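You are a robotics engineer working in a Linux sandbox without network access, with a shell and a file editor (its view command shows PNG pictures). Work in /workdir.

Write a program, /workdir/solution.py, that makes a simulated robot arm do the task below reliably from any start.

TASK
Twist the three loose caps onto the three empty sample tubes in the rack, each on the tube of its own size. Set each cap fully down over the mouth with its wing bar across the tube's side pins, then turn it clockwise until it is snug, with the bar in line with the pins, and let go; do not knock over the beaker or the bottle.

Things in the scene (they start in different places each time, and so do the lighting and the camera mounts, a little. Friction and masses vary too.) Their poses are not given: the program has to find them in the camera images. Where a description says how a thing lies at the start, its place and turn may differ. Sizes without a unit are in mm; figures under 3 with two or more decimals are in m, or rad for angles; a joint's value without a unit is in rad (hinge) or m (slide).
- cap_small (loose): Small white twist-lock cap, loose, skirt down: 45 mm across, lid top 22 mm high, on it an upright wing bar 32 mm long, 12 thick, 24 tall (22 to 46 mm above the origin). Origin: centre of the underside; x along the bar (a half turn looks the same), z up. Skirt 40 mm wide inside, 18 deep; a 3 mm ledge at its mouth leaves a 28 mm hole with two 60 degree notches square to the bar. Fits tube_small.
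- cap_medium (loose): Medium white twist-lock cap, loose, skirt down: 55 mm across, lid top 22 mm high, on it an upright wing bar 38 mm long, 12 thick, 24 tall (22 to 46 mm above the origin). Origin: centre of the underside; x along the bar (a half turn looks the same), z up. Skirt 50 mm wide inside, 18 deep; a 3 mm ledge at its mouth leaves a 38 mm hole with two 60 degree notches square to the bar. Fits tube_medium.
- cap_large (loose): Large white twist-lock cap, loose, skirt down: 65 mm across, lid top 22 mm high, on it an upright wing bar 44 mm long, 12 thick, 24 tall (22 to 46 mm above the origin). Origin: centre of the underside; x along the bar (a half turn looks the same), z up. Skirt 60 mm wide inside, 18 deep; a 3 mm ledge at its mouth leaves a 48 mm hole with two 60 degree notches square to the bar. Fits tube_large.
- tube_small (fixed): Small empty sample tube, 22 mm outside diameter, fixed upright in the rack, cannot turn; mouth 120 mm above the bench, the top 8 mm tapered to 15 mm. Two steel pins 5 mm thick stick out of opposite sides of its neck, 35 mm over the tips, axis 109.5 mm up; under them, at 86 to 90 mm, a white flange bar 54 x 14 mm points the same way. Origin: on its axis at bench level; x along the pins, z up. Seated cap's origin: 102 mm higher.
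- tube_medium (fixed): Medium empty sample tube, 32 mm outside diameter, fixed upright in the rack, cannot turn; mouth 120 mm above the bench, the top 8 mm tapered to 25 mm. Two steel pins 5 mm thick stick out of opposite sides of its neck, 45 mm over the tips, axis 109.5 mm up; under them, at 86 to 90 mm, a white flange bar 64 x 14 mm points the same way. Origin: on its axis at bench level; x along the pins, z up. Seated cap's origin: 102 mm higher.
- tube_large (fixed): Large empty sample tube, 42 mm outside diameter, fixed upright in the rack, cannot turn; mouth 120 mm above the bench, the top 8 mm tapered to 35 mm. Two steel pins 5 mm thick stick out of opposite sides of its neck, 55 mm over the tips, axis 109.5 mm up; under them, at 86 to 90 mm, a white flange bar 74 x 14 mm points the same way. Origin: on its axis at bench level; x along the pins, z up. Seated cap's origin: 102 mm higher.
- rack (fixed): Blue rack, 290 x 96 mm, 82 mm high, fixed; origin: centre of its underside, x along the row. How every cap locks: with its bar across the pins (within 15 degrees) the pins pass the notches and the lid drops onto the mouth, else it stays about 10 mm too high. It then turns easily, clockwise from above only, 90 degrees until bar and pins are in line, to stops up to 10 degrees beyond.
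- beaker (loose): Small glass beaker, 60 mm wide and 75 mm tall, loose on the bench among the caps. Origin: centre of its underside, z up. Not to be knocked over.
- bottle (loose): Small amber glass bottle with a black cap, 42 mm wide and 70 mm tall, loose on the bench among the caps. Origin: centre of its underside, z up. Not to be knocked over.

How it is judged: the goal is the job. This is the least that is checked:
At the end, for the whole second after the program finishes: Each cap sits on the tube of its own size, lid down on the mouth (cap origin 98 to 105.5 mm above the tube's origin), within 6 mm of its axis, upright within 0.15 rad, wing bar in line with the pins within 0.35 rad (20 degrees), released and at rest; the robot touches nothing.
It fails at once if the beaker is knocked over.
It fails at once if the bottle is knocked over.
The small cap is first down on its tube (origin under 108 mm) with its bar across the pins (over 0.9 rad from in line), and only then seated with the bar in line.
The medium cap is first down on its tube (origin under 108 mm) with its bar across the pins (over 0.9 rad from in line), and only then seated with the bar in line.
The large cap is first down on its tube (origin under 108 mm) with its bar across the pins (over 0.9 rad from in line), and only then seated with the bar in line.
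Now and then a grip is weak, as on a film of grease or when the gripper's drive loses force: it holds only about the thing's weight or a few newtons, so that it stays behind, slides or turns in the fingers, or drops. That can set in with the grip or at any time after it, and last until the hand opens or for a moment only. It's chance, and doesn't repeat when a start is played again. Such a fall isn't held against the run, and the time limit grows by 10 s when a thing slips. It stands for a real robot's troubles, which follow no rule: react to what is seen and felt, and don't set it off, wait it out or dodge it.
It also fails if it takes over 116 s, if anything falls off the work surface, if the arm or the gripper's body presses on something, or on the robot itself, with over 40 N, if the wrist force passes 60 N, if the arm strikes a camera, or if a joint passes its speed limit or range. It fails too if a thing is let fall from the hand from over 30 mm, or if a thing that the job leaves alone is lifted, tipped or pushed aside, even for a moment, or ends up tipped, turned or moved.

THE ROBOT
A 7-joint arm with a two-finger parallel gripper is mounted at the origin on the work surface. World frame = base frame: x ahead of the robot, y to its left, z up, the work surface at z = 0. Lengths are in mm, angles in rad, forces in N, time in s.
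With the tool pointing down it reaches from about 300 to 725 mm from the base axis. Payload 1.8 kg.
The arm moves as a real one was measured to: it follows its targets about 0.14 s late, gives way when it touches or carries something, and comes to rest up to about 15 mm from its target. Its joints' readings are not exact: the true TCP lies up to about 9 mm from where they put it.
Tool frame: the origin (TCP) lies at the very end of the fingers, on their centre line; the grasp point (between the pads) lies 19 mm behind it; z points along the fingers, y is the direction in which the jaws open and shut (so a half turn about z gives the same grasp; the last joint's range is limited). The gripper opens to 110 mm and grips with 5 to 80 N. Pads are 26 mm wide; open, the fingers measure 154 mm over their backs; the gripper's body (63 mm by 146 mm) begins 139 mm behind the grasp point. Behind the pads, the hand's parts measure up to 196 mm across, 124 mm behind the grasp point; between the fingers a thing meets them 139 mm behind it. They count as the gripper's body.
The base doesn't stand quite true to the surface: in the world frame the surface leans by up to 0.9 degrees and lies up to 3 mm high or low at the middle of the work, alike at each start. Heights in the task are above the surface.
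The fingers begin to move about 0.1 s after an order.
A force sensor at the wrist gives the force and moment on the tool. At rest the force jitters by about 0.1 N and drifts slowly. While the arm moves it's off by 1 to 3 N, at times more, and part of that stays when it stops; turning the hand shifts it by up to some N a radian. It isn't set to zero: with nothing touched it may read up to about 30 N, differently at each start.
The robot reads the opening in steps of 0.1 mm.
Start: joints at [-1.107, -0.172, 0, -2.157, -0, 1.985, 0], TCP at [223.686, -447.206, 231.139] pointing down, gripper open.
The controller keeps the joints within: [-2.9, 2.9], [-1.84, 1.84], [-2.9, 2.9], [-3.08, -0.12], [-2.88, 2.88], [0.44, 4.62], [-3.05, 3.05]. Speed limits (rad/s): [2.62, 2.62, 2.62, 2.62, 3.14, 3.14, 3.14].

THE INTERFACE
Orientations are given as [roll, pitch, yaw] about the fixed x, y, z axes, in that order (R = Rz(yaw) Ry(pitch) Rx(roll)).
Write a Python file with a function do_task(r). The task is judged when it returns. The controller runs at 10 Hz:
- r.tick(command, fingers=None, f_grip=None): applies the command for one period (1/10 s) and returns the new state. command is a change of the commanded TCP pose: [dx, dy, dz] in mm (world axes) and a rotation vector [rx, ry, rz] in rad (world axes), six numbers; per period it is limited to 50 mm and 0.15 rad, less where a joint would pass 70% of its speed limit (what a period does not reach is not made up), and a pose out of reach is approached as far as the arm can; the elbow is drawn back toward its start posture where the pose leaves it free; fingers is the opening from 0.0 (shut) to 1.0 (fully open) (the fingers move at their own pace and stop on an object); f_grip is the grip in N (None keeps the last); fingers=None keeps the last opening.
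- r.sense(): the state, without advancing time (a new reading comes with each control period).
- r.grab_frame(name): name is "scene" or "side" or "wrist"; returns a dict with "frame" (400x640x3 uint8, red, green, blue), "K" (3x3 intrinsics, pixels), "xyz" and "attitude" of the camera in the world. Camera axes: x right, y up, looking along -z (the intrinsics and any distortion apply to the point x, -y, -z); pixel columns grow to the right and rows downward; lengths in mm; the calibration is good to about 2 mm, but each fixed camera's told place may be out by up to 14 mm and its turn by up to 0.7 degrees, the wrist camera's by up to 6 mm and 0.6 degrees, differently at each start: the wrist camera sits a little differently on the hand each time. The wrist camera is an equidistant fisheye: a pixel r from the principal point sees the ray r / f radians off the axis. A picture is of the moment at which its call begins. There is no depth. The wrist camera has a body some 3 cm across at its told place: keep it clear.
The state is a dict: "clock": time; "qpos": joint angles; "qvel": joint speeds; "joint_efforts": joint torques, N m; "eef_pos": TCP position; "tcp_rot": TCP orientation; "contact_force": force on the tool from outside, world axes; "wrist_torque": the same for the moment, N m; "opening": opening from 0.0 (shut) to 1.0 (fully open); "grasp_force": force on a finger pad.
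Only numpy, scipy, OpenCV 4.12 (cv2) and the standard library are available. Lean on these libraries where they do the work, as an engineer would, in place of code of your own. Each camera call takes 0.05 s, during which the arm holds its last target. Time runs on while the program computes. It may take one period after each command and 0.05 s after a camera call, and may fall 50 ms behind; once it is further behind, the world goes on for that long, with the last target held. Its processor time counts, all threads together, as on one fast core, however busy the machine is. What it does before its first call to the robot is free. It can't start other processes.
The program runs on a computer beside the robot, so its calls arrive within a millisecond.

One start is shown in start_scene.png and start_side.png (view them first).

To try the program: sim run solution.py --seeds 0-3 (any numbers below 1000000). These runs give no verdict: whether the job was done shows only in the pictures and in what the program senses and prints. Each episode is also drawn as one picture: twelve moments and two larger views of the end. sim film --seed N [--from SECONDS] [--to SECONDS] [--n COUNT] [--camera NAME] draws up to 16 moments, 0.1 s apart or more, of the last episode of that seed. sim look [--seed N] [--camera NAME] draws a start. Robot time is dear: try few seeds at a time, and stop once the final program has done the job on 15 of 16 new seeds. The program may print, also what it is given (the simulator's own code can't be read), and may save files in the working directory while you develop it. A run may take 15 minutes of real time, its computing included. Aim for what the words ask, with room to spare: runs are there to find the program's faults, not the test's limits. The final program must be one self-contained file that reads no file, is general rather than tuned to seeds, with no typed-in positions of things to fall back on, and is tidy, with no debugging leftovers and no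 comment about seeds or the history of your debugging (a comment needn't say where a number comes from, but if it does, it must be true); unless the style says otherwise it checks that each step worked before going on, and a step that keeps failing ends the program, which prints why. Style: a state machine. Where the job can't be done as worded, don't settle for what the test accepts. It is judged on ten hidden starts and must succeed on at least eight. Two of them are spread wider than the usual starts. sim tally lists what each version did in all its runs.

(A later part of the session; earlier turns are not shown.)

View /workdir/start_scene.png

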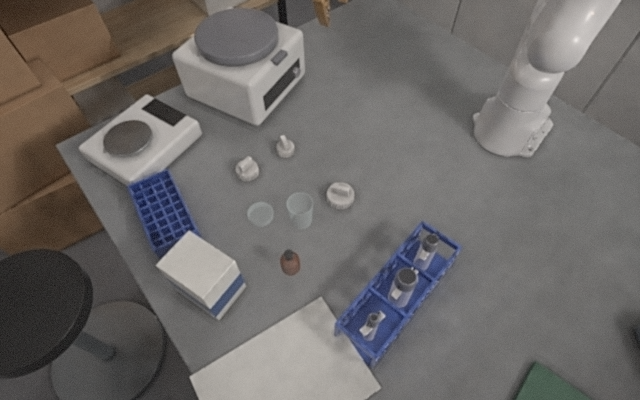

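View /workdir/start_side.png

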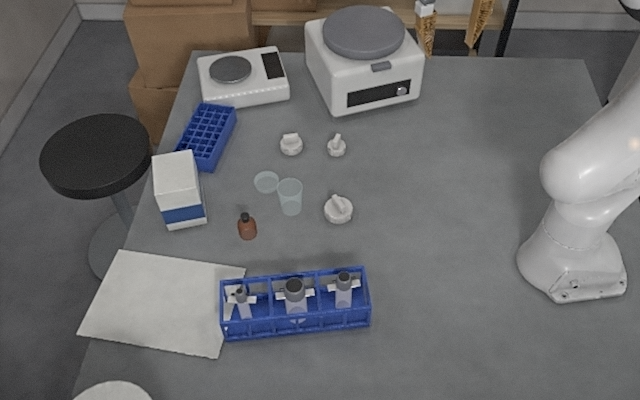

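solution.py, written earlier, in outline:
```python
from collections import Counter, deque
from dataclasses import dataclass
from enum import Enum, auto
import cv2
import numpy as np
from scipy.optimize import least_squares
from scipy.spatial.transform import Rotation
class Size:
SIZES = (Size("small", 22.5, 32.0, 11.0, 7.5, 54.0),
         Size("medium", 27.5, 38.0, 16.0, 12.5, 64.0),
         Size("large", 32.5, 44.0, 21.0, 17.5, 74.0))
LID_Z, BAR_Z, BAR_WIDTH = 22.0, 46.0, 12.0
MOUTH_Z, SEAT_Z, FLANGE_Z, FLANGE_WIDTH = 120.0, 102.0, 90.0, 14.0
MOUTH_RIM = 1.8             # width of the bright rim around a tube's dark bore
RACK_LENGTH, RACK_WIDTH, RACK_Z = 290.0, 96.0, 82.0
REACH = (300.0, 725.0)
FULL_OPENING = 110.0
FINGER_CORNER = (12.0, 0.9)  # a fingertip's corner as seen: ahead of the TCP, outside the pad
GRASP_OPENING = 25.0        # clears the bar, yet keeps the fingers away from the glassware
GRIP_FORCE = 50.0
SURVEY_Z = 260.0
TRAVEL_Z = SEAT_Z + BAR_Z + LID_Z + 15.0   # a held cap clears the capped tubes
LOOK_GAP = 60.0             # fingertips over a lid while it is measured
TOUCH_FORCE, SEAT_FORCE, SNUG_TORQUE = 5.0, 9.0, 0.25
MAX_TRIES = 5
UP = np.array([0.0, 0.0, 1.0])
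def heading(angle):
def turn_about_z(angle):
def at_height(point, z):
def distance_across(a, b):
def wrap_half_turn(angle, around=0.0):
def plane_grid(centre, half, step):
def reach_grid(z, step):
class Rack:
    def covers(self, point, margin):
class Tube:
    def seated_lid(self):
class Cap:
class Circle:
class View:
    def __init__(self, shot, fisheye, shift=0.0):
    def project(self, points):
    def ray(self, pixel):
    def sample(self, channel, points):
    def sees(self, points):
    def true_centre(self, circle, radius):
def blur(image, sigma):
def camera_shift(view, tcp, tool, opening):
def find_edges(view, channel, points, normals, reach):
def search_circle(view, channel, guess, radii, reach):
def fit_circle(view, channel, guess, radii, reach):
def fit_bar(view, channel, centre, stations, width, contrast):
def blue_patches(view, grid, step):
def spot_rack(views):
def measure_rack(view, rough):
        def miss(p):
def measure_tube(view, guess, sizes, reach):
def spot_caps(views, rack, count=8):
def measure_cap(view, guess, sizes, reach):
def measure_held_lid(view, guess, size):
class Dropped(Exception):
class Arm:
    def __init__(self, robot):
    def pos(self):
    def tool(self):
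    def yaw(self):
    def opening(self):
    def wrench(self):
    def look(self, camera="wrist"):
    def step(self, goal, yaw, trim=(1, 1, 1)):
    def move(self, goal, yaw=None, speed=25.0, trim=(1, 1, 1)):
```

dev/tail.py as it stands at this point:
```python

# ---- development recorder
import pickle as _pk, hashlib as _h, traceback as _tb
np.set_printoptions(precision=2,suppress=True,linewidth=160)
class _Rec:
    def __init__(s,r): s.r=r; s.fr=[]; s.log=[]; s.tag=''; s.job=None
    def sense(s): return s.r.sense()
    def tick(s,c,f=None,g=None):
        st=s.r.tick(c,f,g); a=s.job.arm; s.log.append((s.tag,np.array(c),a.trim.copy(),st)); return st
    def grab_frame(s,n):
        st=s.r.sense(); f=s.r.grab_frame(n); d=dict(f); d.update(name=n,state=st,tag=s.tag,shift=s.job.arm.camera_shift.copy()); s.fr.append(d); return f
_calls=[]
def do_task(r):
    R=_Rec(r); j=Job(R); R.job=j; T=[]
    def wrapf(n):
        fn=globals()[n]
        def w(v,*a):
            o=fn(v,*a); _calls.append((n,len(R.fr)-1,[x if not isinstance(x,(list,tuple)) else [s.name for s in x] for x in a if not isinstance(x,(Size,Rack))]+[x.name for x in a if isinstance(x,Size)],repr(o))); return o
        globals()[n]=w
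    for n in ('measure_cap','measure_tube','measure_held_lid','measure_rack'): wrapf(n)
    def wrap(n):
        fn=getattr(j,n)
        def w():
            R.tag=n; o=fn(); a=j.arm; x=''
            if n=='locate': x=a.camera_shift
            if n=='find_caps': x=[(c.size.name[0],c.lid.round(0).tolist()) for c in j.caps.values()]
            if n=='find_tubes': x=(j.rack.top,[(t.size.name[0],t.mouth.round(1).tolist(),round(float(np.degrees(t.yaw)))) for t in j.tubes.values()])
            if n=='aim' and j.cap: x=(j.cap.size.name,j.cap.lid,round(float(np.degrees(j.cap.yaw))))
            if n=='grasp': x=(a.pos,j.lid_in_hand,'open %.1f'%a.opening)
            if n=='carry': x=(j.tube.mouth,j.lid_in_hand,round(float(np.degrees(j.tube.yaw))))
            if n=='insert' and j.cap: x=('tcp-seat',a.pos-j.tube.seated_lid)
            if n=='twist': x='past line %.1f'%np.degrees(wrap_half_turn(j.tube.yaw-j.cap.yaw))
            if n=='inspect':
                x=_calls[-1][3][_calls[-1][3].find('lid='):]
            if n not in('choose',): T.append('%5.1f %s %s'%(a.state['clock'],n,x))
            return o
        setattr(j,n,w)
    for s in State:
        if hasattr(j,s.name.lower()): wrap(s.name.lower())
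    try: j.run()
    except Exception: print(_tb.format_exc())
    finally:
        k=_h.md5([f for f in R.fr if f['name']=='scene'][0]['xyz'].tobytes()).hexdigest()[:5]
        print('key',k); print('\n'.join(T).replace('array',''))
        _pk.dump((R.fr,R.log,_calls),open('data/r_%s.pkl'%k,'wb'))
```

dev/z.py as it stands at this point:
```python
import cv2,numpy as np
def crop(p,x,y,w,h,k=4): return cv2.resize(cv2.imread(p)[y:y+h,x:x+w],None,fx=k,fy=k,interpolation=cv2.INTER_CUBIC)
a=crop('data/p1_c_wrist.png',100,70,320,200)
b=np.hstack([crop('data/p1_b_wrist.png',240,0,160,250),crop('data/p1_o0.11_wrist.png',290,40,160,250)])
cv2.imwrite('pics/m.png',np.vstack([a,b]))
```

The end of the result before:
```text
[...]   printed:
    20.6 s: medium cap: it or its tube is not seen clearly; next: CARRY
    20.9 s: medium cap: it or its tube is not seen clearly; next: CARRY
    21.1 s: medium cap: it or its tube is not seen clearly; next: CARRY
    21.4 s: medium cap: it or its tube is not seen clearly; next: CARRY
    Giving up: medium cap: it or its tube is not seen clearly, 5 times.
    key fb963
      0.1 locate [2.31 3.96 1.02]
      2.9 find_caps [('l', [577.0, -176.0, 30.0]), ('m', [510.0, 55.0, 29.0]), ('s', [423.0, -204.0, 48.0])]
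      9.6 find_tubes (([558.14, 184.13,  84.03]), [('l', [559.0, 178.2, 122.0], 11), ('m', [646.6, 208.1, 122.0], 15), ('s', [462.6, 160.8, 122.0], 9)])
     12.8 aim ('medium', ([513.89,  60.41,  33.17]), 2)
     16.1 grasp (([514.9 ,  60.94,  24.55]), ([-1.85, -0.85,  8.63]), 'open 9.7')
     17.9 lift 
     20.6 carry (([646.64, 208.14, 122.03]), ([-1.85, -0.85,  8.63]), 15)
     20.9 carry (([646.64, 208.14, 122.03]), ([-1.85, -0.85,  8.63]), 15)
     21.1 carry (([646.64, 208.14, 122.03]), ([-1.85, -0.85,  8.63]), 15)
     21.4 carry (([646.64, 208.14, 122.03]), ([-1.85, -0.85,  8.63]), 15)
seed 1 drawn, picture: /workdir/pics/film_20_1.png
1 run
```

```bash
cd /workdir; cat > dev/show.py <<'E'
import sys,pickle,cv2,numpy as np
np.set_printoptions(precision=2,suppress=True,linewidth=170)
fr,log,calls=pickle.load(open('data/r_%s.pkl'%sys.argv[1],'rb'))
tags=sys.argv[2].split(',')
ims=[]
for i,f in enumerate(fr):
    if f['name']=='wrist' and (f['tag'] in tags or str(i) in tags):
        im=cv2.resize(f['frame'][70:290,250:430,::-1],None,fx=2.2,fy=2.2,interpolation=cv2.INTER_CUBIC)
        cv2.putText(im,'%d %s %.1f'%(i,f['tag'],f['state']['clock']),(5,15),0,.5,(0,255,255)); ims.append(im)
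        for c in calls:
            if c[1]==i: print(i,c[0],c[2],c[3][-70:])
ims=ims[:12]
while len(ims)%4: ims.append(ims[0]*0)
cv2.imwrite('pics/m.png',np.vstack([np.hstack(ims[i:i+4]) for i in range(0,len(ims),4)]))
E
cat > dev/log.py <<'E'
import sys,pickle,numpy as np
np.set_printoptions(precision=2,suppress=True,linewidth=190,floatmode='fixed')
fr,log,calls=pickle.load(open('data/r_%s.pkl'%sys.argv[1],'rb'))
P=fr[0]['state']['eef_pos'].copy();Y=fr[0]['state']['tcp_rot'][2]
for tag,c,trim,s in log:
    P+=c[:3];Y+=c[5]
    if float(sys.argv[2])<=s['clock']<=float(sys.argv[3]): print('%.1f %-6s'%(s['clock'],tag),s['eef_pos'],'e',s['eef_pos']-P+trim,'tr',trim.round(1),'yaw %.3f %.3f'%(Y,s['tcp_rot'][2]),'F',s['contact_force'],'Tz %.2f o %.1f g %.0f'%(s['wrist_torque'][2],s['opening']*110,s['grasp_force']))
E
python3 dev/show.py fb963 aim,grasp,lift,carry; python3 dev/log.py fb963 12 17.5
```

View /workdir/pics/m.png

```text
7 measure_cap [array([509.67,  55.07,  28.55]), ['medium'], 15.0] array([513.89,  60.41,  33.17]), yaw=np.float64(0.041440339776324206))
8 measure_held_lid [array([514.9 ,  60.94,  24.55]), 'medium'] array([512.98,  61.67,  15.92])
9 measure_held_lid [array([514.02,  61.23,  19.93]), 'medium'] array([513.98,  61.11,  19.31])
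10 measure_tube [array([646.64, 208.14, 122.03]), ['medium'], 12.0] h=array([646.68, 208.14, 122.03]), yaw=np.float64(0.2672251138599574))
10 measure_held_lid [array([681.32, 137.33, 178.69]), 'medium'] None
11 measure_tube [array([646.64, 208.14, 122.03]), ['medium'], 12.0] h=array([646.68, 208.13, 122.03]), yaw=np.float64(0.2612675136348777))
11 measure_held_lid [array([681.37, 137.04, 178.67]), 'medium'] None
12 measure_tube [array([646.64, 208.14, 122.03]), ['medium'], 12.0] =array([646.64, 208.18, 122.03]), yaw=np.float64(0.26595092742530735))
12 measure_held_lid [array([681.26, 137.54, 178.6 ]), 'medium'] None
13 measure_tube [array([646.64, 208.14, 122.03]), ['medium'], 12.0] h=array([646.71, 208.12, 122.03]), yaw=np.float64(0.2667326960275179))
13 measure_held_lid [array([681.11, 138.16, 178.52]), 'medium'] None
14 measure_tube [array([646.64, 208.14, 122.03]), ['medium'], 12.0] h=array([646.72, 208.14, 122.03]), yaw=np.float64(0.2662392318125772))
14 measure_held_lid [array([681.07, 138.3 , 178.45]), 'medium'] None
12.0 aim    [511.15  55.90 176.67] e [ 1.47  0.84 30.71] tr [1.40 1.30 5.40] yaw 0.072 0.095 F [ 2.21 -4.58 -1.32] Tz -0.05 o 24.9 g 0
12.1 aim    [511.84  55.96 162.40] e [ 2.17  0.89 32.79] tr [1.40 1.30 5.40] yaw 0.072 0.094 F [ 2.72 -2.33 -3.05] Tz -0.05 o 24.9 g 0
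12.2 aim    [511.75  55.96 144.79] e [ 2.07  0.89 30.71] tr [1.40 1.30 5.40] yaw 0.072 0.094 F [ 0.90 -2.70 -0.71] Tz -0.05 o 24.9 g 0
12.3 aim    [511.28  55.95 126.85] e [ 1.60  0.88 25.87] tr [1.40 1.30 5.40] yaw 0.072 0.093 F [ 1.86 -3.59 -1.73] Tz -0.05 o 24.9 g 0
12.4 aim    [510.72  55.92 111.05] e [ 1.04  0.85 19.12] tr [1.40 1.30 5.40] yaw 0.072 0.092 F [ 1.41 -4.26 -1.46] Tz -0.04 o 24.9 g 0
12.5 aim    [510.24  55.83  99.21] e [ 0.56  0.77 10.66] tr [1.40 1.30 5.40] yaw 0.072 0.092 F [ 0.20 -3.39 -1.65] Tz -0.05 o 24.9 g 0
12.6 aim    [510.01  55.66  92.58] e [0.34 0.60 4.03] tr [1.20 1.10 4.80] yaw 0.072 0.091 F [ 0.92 -3.14 -2.38] Tz -0.05 o 24.9 g 0
12.7 aim    [510.21  55.43  90.71] e [0.54 0.36 2.16] tr [1.20 1.00 4.30] yaw 0.072 0.091 F [ 0.90 -3.46 -1.80] Tz -0.05 o 24.9 g 0
12.8 aim    [510.62  55.17  90.79] e [0.95 0.11 2.24] tr [1.00 0.90 3.80] yaw 0.072 0.090 F [ 1.02 -3.49 -1.56] Tz -0.06 o 24.9 g 0
12.9 grasp  [511.01  54.91  90.88] e [ 0.90 -0.72  4.34] tr [0.80 0.90 3.30] yaw 0.069 0.090 F [ 0.93 -3.31 -1.40] Tz -0.06 o 24.9 g 0
13.1 grasp  [511.46  54.95  90.72] e [ 0.30 -2.00  8.99] tr [0.50 0.90 2.80] yaw 0.061 0.087 F [ 0.67 -3.46 -1.26] Tz -0.05 o 24.9 g 0
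13.2 grasp  [512.07  55.06  88.87] e [-0.33 -3.47 12.88] tr [0.20 1.00 2.10] yaw 0.052 0.080 F [ 0.71 -3.00 -0.90] Tz -0.06 o 24.9 g 0
13.2 grasp  [512.61  55.36  84.41] e [-0.83 -4.50 13.22] tr [-0.10  1.30  1.10] yaw 0.045 0.072 F [ 1.80 -2.89 -1.23] Tz -0.05 o 24.9 g 0
13.3 grasp  [512.96  56.28  78.25] e [-0.93 -4.13  9.07] tr [-0.30  1.80 -0.10] yaw 0.041 0.064 F [ 1.59 -3.84 -2.28] Tz -0.05 o 24.9 g 0
13.4 grasp  [513.05  57.65  72.43] e [-0.84 -2.76  3.25] tr [-0.30  2.50 -1.20] yaw 0.041 0.060 F [ 0.74 -4.46 -2.02] Tz -0.05 o 24.9 g 0
13.6 grasp  [512.97  58.89  68.53] e [-0.91 -1.52 -0.64] tr [-0.20  3.00 -1.60] yaw 0.041 0.058 F [ 0.98 -3.37 -1.93] Tz -0.06 o 24.9 g 0
13.7 grasp  [512.86  59.73  66.92] e [-1.03 -0.69 -2.25] tr [ 0.00  3.40 -1.50] yaw 0.041 0.058 F [ 1.35 -3.52 -2.37] Tz -0.05 o 24.9 g 0
13.8 grasp  [512.90  60.24  66.84] e [-0.99 -0.18 -2.34] tr [ 0.20  3.50 -1.00] yaw 0.041 0.058 F [ 1.20 -3.59 -1.95] Tz -0.05 o 24.9 g 0
13.8 grasp  [512.91  60.51  66.85] e [-0.98  0.09 -2.32] tr [ 0.50  3.50 -0.50] yaw 0.041 0.058 F [ 1.14 -3.42 -2.22] Tz -0.06 o 24.9 g 0
13.9 grasp  [513.06  60.65  66.85] e [-0.83  0.23  4.68] tr [0.70 3.50 0.00] yaw 0.041 0.058 F [ 0.70 -3.46 -1.95] Tz -0.05 o 24.9 g 0
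14.1 grasp  [514.09  60.89  65.85] e [ 0.21  0.47 10.68] tr [0.90 3.50 0.00] yaw 0.041 0.058 F [ 1.16 -3.97 -0.94] Tz -0.05 o 24.9 g 0
14.2 grasp  [514.98  61.17  61.95] e [ 1.10  0.76 12.11] tr [0.80 3.40 0.00] yaw 0.041 0.058 F [ 1.86 -3.59 -1.13] Tz -0.06 o 24.9 g 0
14.2 grasp  [514.98  61.34  55.89] e [1.10 0.93 9.61] tr [0.60 3.20 0.00] yaw 0.041 0.058 F [ 0.93 -4.11 -0.56] Tz -0.05 o 24.9 g 0
14.3 grasp  [514.53  61.32  49.84] e [0.65 0.90 5.93] tr [0.30 3.00 0.00] yaw 0.041 0.058 F [ 0.84 -3.73 -1.82] Tz -0.04 o 24.9 g 0
14.4 grasp  [514.23  61.19  45.36] e [0.34 0.77 3.45] tr [0.20 2.80 0.00] yaw 0.041 0.057 F [ 0.19 -2.88 -2.38] Tz -0.05 o 24.9 g 0
14.6 grasp  [514.23  61.01  42.67] e [0.35 0.59 2.76] tr [0.10 2.60 0.00] yaw 0.041 0.057 F [ 0.81 -3.25 -2.19] Tz -0.05 o 24.9 g 0
14.7 grasp  [514.40  60.86  41.11] e [0.51 0.45 3.19] tr [0.00 2.50 0.00] yaw 0.041 0.057 F [ 1.09 -3.83 -1.81] Tz -0.05 o 24.9 g 0
14.8 grasp  [514.49  60.74  39.85] e [0.60 0.33 3.93] tr [-0.10  2.40  0.00] yaw 0.041 0.056 F [ 1.32 -3.74 -1.98] Tz -0.05 o 24.9 g 0
14.8 grasp  [514.44  60.66  38.41] e [0.56 0.25 4.49] tr [-0.20  2.30  0.00] yaw 0.041 0.056 F [ 0.93 -3.42 -1.29] Tz -0.05 o 24.9 g 0
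14.9 grasp  [514.28  60.60  36.64] e [0.40 0.19 4.73] tr [-0.30  2.30  0.00] yaw 0.041 0.056 F [ 0.65 -3.83 -2.04] Tz -0.05 o 24.9 g 0
15.1 grasp  [514.10  60.57  34.65] e [0.21 0.16 4.73] tr [-0.30  2.30  0.00] yaw 0.041 0.056 F [ 0.84 -3.39 -1.77] Tz -0.06 o 24.9 g 0
15.2 grasp  [513.99  60.56  32.56] e [0.10 0.14 4.65] tr [-0.30  2.30  0.00] yaw 0.041 0.056 F [ 0.86 -4.07 -2.02] Tz -0.06 o 24.9 g 0
15.2 grasp  [513.95  60.57  30.47] e [0.07 0.16 4.56] tr [-0.30  2.30  0.00] yaw 0.041 0.056 F [ 0.90 -3.44 -2.25] Tz -0.05 o 24.9 g 0
15.3 grasp  [513.98  60.59  28.42] e [0.09 0.18 4.51] tr [-0.30  2.30  0.00] yaw 0.041 0.056 F [ 1.34 -3.82 -1.78] Tz -0.05 o 24.9 g 0
15.4 grasp  [514.02  60.61  26.41] e [0.13 0.20 4.50] tr [-0.30  2.30  0.00] yaw 0.041 0.056 F [ 0.79 -3.79 -1.76] Tz -0.05 o 24.9 g 0
15.6 grasp  [514.12  60.63  24.50] e [0.23 0.22 4.59] tr [-0.30  2.30  0.00] yaw 0.041 0.056 F [-0.18 -3.67  2.08] Tz -0.05 o 24.9 g 2
15.7 grasp  [514.30  60.65  24.38] e [0.41 0.23 6.47] tr [-0.30  2.30  0.00] yaw 0.041 0.056 F [-0.91 -3.84  3.83] Tz -0.06 o 24.9 g 3
15.8 grasp  [514.32  60.65  24.39] e [0.43 0.23 0.00] tr [-0.30  2.30  0.00] yaw 0.041 0.056 F [-0.86 -3.68  3.69] Tz -0.06 o 24.9 g 3
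15.8 grasp  [514.32  60.65  24.40] e [0.43 0.23 0.02] tr [-0.30  2.30  0.00] yaw 0.041 0.056 F [-0.66 -3.65  3.91] Tz -0.05 o 24.9 g 3
15.9 grasp  [514.90  60.95  24.55] e [1.01 0.54 0.17] tr [-0.30  2.30  0.00] yaw 0.041 0.057 F [ 0.15 -3.94  2.46] Tz -0.04 o 9.7 g 51
16.1 grasp  [514.90  60.94  24.55] e [1.02 0.52 0.17] tr [-0.30  2.30  0.00] yaw 0.041 0.057 F [ 0.13 -3.39  2.74] Tz -0.04 o 9.7 g 51
16.2 lift   [514.91  60.94  24.56] e [ 1.02  0.52 -2.17] tr [-0.30  2.30  0.00] yaw 0.041 0.057 F [-0.01 -3.48  2.28] Tz -0.04 o 9.7 g 51
16.3 lift   [514.95  60.97  24.63] e [ 1.07  0.55 -7.25] tr [-0.30  2.30  0.00] yaw 0.041 0.057 F [ 0.58 -3.22 -0.19] Tz -0.05 o 9.7 g 51
16.4 lift   [515.02  61.01  24.76] e [  1.14   0.60 -12.27] tr [-0.30  2.30  0.00] yaw 0.041 0.057 F [ 0.97 -3.60 -2.65] Tz -0.06 o 9.7 g 51
16.5 lift   [515.39  60.84  25.40] e [  1.51   0.43 -13.98] tr [-0.30  2.30  0.00] yaw 0.041 0.057 F [ 0.78 -3.71 -2.87] Tz -0.06 o 9.7 g 51
16.6 lift   [515.75  60.62  26.92] e [  1.86   0.21 -12.46] tr [-0.30  2.30  0.00] yaw 0.041 0.056 F [ 0.86 -3.56 -2.78] Tz -0.05 o 9.7 g 51
16.7 lift   [515.91  60.49  28.57] e [  2.03   0.08 -10.81] tr [-0.70  2.20  2.50] yaw 0.041 0.056 F [ 0.85 -3.47 -2.61] Tz -0.05 o 9.7 g 51
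16.9 lift   [515.60  60.41  31.23] e [  1.72  -0.01 -11.59] tr [-1.20  2.20  4.90] yaw 0.041 0.056 F [ 1.16 -3.57 -3.19] Tz -0.04 o 9.7 g 51
16.9 lift   [514.98  60.31  34.54] e [  1.09  -0.11 -17.71] tr [-1.60  2.20  6.70] yaw 0.041 0.056 F [ 0.78 -3.79 -2.55] Tz -0.05 o 9.7 g 51
17.1 lift   [514.46  60.15  41.71] e [  0.57  -0.27 -24.63] tr [-1.80  2.20  8.10] yaw 0.041 0.056 F [ 0.99 -3.51 -3.90] Tz -0.05 o 9.7 g 51
17.1 lift   [514.59  59.98  54.14] e [  0.71  -0.44 -29.61] tr [-1.80  2.20  8.10] yaw 0.041 0.056 F [ 1.88 -2.50 -4.11] Tz -0.06 o 9.7 g 51
17.2 lift   [515.23  59.83  71.23] e [  1.35  -0.59 -31.94] tr [-1.80  2.20  8.10] yaw 0.041 0.056 F [ 0.71 -3.58 -4.32] Tz -0.05 o 9.7 g 51
17.4 lift   [515.81  59.63  91.44] e [  1.93  -0.78 -31.81] tr [-1.80  2.20  8.10] yaw 0.041 0.056 F [ 0.89 -4.30 -4.57] Tz -0.05 o 9.7 g 51
17.4 lift   [516.04  59.42 113.01] e [  2.16  -0.99 -29.65] tr [-1.80  2.20  8.10] yaw 0.041 0.056 F [ 1.05 -3.38 -1.30] Tz -0.05 o 9.7 g 51
```

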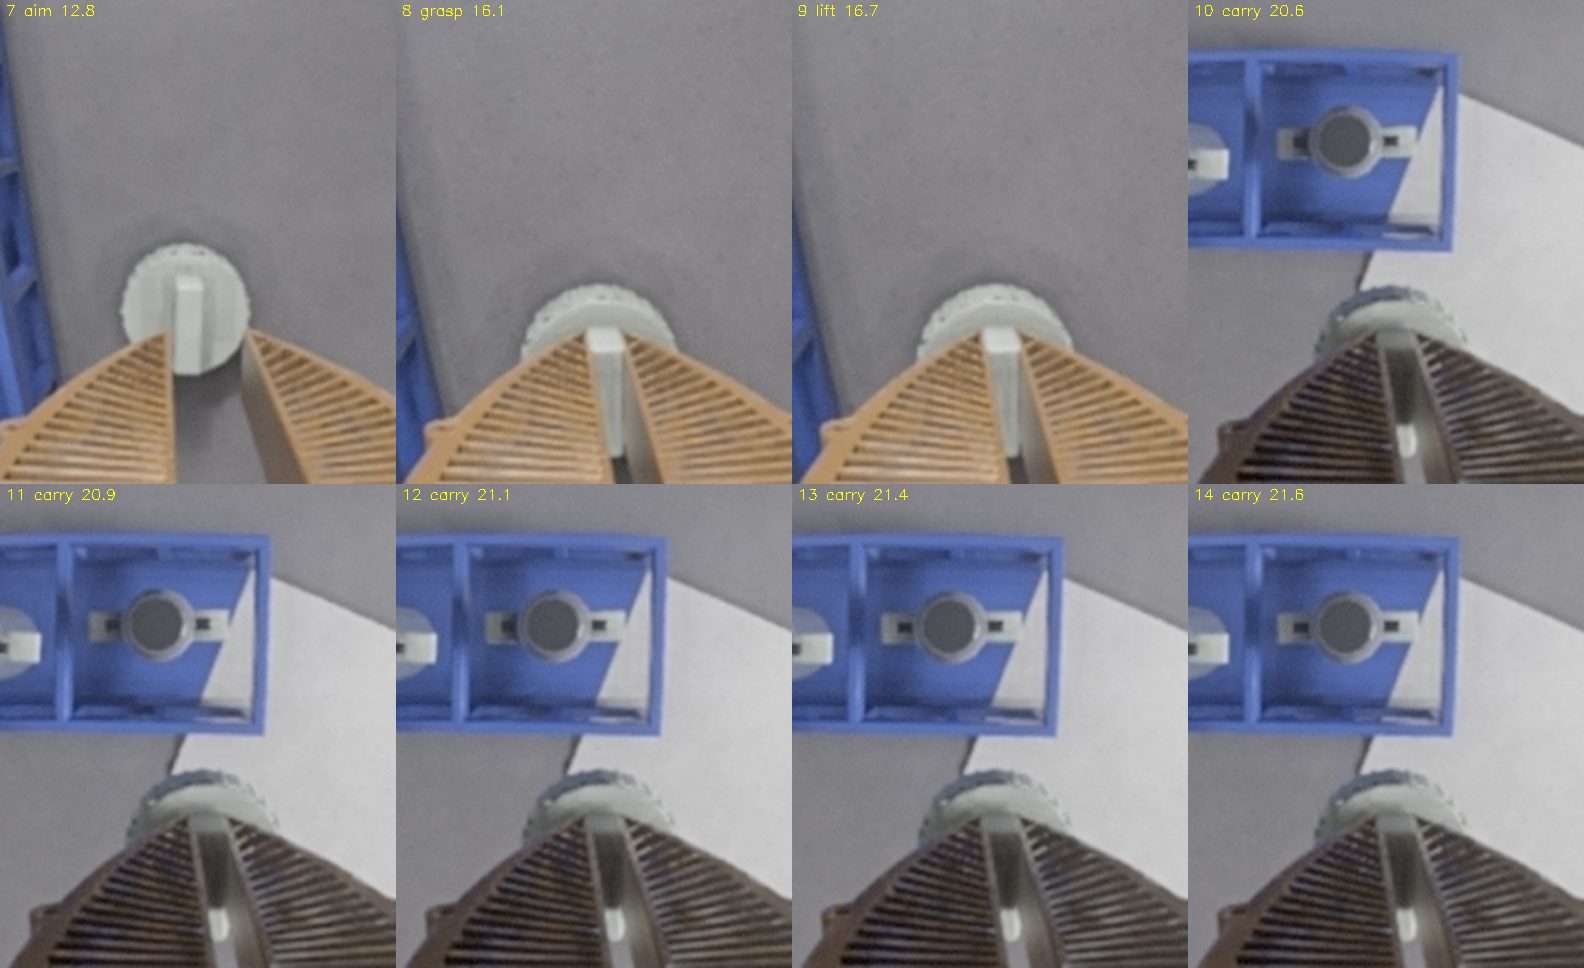

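```bash
cd /workdir; cat > dev/t1.py <<'E'
import sys; sys.path.insert(0,'.')
from solution import *
import pickle,glob,time
np.set_printoptions(precision=2,suppress=True,linewidth=170)
def match_cap(view, size, guess, spans, step):
    normals = heading(np.linspace(0, 2 * np.pi, 48, endpoint=False))
    top = size.cap_radius * normals
    bottom = top - LID_Z * UP
    shrink = (view.pos[2] - guess[2]) / (view.pos[2] - guess[2] + LID_Z)
    bottom_on_lid = view.pos + (guess + bottom - view.pos) * shrink
    exposed = np.linalg.norm(bottom_on_lid - guess, axis=1) > size.cap_radius + 0.5
    rims, normals = np.vstack([top, bottom[exposed]]), np.vstack([normals, normals[exposed]])
    nearby = guess + rims[:, None] + 3 * heading(np.arange(6) * np.pi / 3)
    clear = view.sample(view.orange, nearby).max(1) < FINGER_ORANGE
    rims, normals = rims[clear], normals[clear]
    ticks = [np.arange(-round(span / step), round(span / step) + 1) * step for span in spans]
    lids = guess + np.stack(np.meshgrid(*ticks), -1).reshape(-1, 3)
    points = lids[:, None] + rims
    contrast = np.abs(view.sample(view.light, points - 0.8 * normals) - view.sample(view.light, points + 0.8 * normals))
    score = np.mean(contrast / (contrast + 0.12), 1)
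    return lids[score.argmax()], score.max(), score,clear.sum()
FINGER_ORANGE=0.06
def V(f): return View(f,True,Rotation.from_euler('xyz',f['state']['tcp_rot']).apply(f['shift']))
if __name__=='__main__':
  fr,log,calls=pickle.load(open('data/r_fb963.pkl','rb'))
  m=SIZES[1]
  for i in (7,8,9,10,11,14):
    v=V(fr[i]); p=fr[i]['state']['eef_pos']; R=Rotation.from_euler('xyz',fr[i]['state']['tcp_rot'])
    g=p if i>7 else np.array([512,58,24.5]); t=time.time()
    a,s,sc,n=match_cap(v,m,g,(8,8,0),1.0); b,s2,_,_=match_cap(v,m,a,(1,1,0),0.25); t=time.time()-t
    print(i,n,a,s,b,s2,R.inv().apply(b-p),t)
    print('   z:',np.array([match_cap(v,m,v.pos+(b-v.pos)*(1+dz/(v.pos[2]-b[2])),(1.5,1.5,0),.25)[1] for dz in range(-12,13,3)]))
    if i in(8,10): print(sc.reshape(17,17)[8],sc.reshape(17,17)[:,8])
  for p in sorted(glob.glob('data/p3_*.pkl')):
    fr,log=pickle.load(open(p,'rb')); g={f['tag']:f for f in fr}
    s=g['start']['state']; S=camera_shift(View(g['start'],True),s['eef_pos'],Rotation.from_euler('xyz',s['tcp_rot']).as_matrix(),110)
    for f in fr: f['shift']=S
    vs=[View(f,False) for f in fr[:2]]; rk=spot_rack(vs); print(p)
    for sp in spot_caps(vs,rk,5):
        for tag in ('survey','cap0','cap1','pre'):
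            v=V(g[tag])
            if tag!='survey' and np.hypot(*(v.pos-sp)[:2])>100: continue
            c,r=search_circle(v,v.light,sp,[s.cap_radius for s in SIZES],25)
            res=[match_cap(v,s,c,(6,6,0),1.) for s in SIZES]; k=np.argmax([x[1] for x in res]); s=SIZES[k]
            b,s2,_,_=match_cap(v,s,res[k][0],(1,1,0),0.25)
            zz=[match_cap(v,s,v.pos+(b-v.pos)*(1+dz/(v.pos[2]-b[2])),(1,1,0),.25)[1] for dz in range(-12,13,2)]
            print(' ',sp,tag,np.array([x[1] for x in res]),b,'%.2f'%s2,np.array(fit_bar(v,v.light,b+24*UP,np.linspace(1,s.bar_length/2-1,10),12,.05)),'dz',np.argmax(zz)*2-12)
E
python3 dev/t1.py
```

```text
7 57 [511.   60.   24.5] 0.5989707 [510.75  59.75  24.5 ] 0.60050297 [ 1.21 -4.89 66.26] 0.004069805145263672
   z: [0.58 0.61 0.62 0.62 0.6  0.57 0.54 0.5  0.45]
8 42 [510.9   60.94  24.55] 0.49610388 [510.4   61.19  24.55] 0.51055914 [-4.48 -0.5   0.02] 0.0024890899658203125
   z: [0.53 0.53 0.53 0.52 0.5  0.49 0.47 0.45 0.43]
[0.28 0.32 0.35 0.46 0.5  0.41 0.39 0.42 0.42 0.38 0.28 0.23 0.22 0.17 0.14 0.13 0.11] [0.21 0.2  0.22 0.23 0.26 0.27 0.32 0.37 0.42 0.45 0.42 0.39 0.32 0.3  0.26 0.22 0.21]
9 42 [511.91  60.49  28.57] 0.5031823 [512.16  60.74  28.57] 0.5119791 [-3.73 -0.46 -0.  ] 0.002721548080444336
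   z: [0.51 0.53 0.53 0.52 0.51 0.49 0.47 0.46 0.46]
10 55 [681.67 134.26 187.34] 0.49601632 [681.92 134.26 187.34] 0.496746 [-4.91 -0.99 -0.04] 0.0029506683349609375
   z: [0.51 0.51 0.51 0.51 0.49 0.49 0.47 0.48 0.48]
[0.24 0.25 0.28 0.23 0.26 0.24 0.29 0.32 0.36 0.33 0.28 0.29 0.3  0.29 0.26 0.3  0.3 ] [0.38 0.4  0.47 0.5  0.4  0.36 0.32 0.34 0.36 0.27 0.25 0.22 0.24 0.22 0.23 0.23 0.22]
11 56 [681.72 133.98 187.32] 0.4997836 [681.47 133.48 187.32] 0.49279794 [-5.27 -1.59 -0.04] 0.003396749496459961
   z: [0.51 0.51 0.52 0.51 0.5  0.49 0.48 0.48 0.48]
14 58 [681.41 135.29 187.09] 0.48797056 [681.66 134.79 187.09] 0.48204547 [-5.39 -1.13 -0.01] 0.0030145645141601562
   z: [0.51 0.51 0.52 0.51 0.49 0.49 0.49 0.48 0.47]
data/p3_10e72.pkl
  [ 476.5 -480.    22. ] survey [0.27 0.31 0.29] [ 484.5 -471.    22. ] 0.31 [0.52 0.14] dz -12
  [ 504.5 -268.    22. ] survey [0.22 0.34 0.67] [ 509.75 -269.75   22.  ] 0.67 [0.42 0.99] dz -6
  [ 504.5 -268.    22. ] cap0 [0.21 0.37 0.72] [ 510.5  -268.75   22.  ] 0.73 [0.44 0.96] dz -2
  [492.5 -84.   22. ] survey [0.36 0.51 0.32] [499.25 -76.    22.  ] 0.51 [1.43 1.  ] dz 0
  [ 424.5 -392.    22. ] survey [0.19 0.21 0.2 ] [ 434.5 -372.    22. ] 0.21 [-0.34  0.33] dz -12
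  [ 424.5 -392.    22. ] cap1 [0.18 0.16 0.18] [ 445.   -411.25   22.  ] 0.19 [0.06 0.24] dz -4
  [ 424.5 -392.    22. ] pre [0.16 0.17 0.15] [ 393.25 -401.25   22.  ] 0.13 [0.93 0.17] dz -8
  [ 576.5 -352.    22. ] survey [0.19 0.28 0.26] [ 576. -340.   22.] 0.28 [-1.19  0.02] dz -6
  [ 576.5 -352.    22. ] pre [0.22 0.29 0.28] [ 574.5 -343.    22. ] 0.29 [1.35 0.04] dz -10
data/p3_2f47b.pkl
  [424.5  48.   22. ] survey [0.33 0.4  0.6 ] [433.25  37.75  22.  ] 0.60 [0.36 0.94] dz -4
  [424.5  48.   22. ] cap0 [0.25 0.39 0.71] [433.5  38.   22. ] 0.71 [0.37 0.98] dz -6
  [ 476.5 -464.    22. ] survey [0.23 0.26 0.22] [ 484.5  -462.75   22.  ] 0.26 [1.48 0.46] dz -12
  [528.5 -96.   22. ] survey [0.54 0.35 0.21] [ 532.75 -100.5    22.  ] 0.55 [0.4  0.92] dz -8
  [528.5 -96.   22. ] cap1 [0.67 0.38 0.21] [ 533. -102.   22.] 0.68 [0.34 0.94] dz -6
  [528.5 -96.   22. ] pre [0.56 0.35 0.23] [ 532.25 -101.5    22.  ] 0.57 [0.32 0.98] dz -6
  [ 504.5 -204.    22. ] survey [0.35 0.51 0.32] [ 511.75 -215.5    22.  ] 0.51 [-0.72  0.91] dz -6
  [  36.5 -268.    22. ] survey [0.12 0.12 0.12] [  33.5 -249.    22. ] 0.12 [0.21 0.18] dz 2
data/p3_60ab9.pkl
  [ 476.5 -480.    22. ] survey [0.23 0.24 0.25] [ 482.   -468.25   22.  ] 0.25 [-1.56  0.28] dz 10
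  [ 468.5 -264.    22. ] survey [0.31 0.49 0.45] [ 472.75 -268.5    22.  ] 0.45 [1.55 0.35] dz -10
  [ 468.5 -264.    22. ] cap0 [0.42 0.7  0.36] [ 472.  -271.5   22. ] 0.71 [-1.45  0.94] dz -4
  [ 700.5 -116.    22. ] survey [0.24 0.36 0.56] [ 708. -122.   22.] 0.57 [-0.9   0.99] dz -4
  [ 700.5 -116.    22. ] cap1 [0.22 0.37 0.69] [ 706.75 -122.75   22.  ] 0.70 [-0.9   0.97] dz -6
  [ 700.5 -116.    22. ] pre [0.28 0.4  0.62] [ 706.   -122.25   22.  ] 0.63 [-0.9   0.99] dz -4
  [576.5 -84.   22. ] survey [0.56 0.34 0.2 ] [578.75 -86.5   22.  ] 0.57 [-1.11  0.95] dz -12
  [ 488.5 -436.    22. ] survey [0.23 0.24 0.25] [ 482.   -468.25   22.  ] 0.25 [-1.56  0.28] dz 10
data/p3_e0f4a.pkl
  [ 484.5 -456.    22. ] survey [0.21 0.22 0.21] [ 485.25 -464.5    22.  ] 0.23 [0.88 0.17] dz -8
  [ 404.5 -208.    22. ] survey [0.21 0.28 0.5 ] [ 395.5 -224.    22. ] 0.50 [0.91 0.98] dz -6
  [ 404.5 -208.    22. ] cap0 [0.19 0.34 0.71] [ 394.25 -227.     22.  ] 0.71 [0.92 0.92] dz -4
  [ 484.5 -140.    22. ] survey [0.52 0.34 0.2 ] [ 481.75 -152.25   22.  ] 0.53 [-0.84  0.9 ] dz -8
  [ 484.5 -140.    22. ] cap1 [0.64 0.34 0.2 ] [ 481.   -153.75   22.  ] 0.65 [-0.83  0.94] dz -4
  [ 484.5 -140.    22. ] pre [0.55 0.36 0.23] [ 480.75 -153.     22.  ] 0.56 [-0.82  0.9 ] dz -2
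  [ 628.5 -128.    22. ] survey [0.41 0.59 0.36] [ 630.25 -137.     22.  ] 0.59 [0.31 0.96] dz -6
  [ 628.5 -128.    22. ] pre [0.41 0.6  0.34] [ 629.75 -137.75   22.  ] 0.61 [0.31 0.98] dz -4
  [696.5  60.   22. ] survey [0.21 0.24 0.23] [694.  65.  22.] 0.24 [-1.33  0.1 ] dz -10
```

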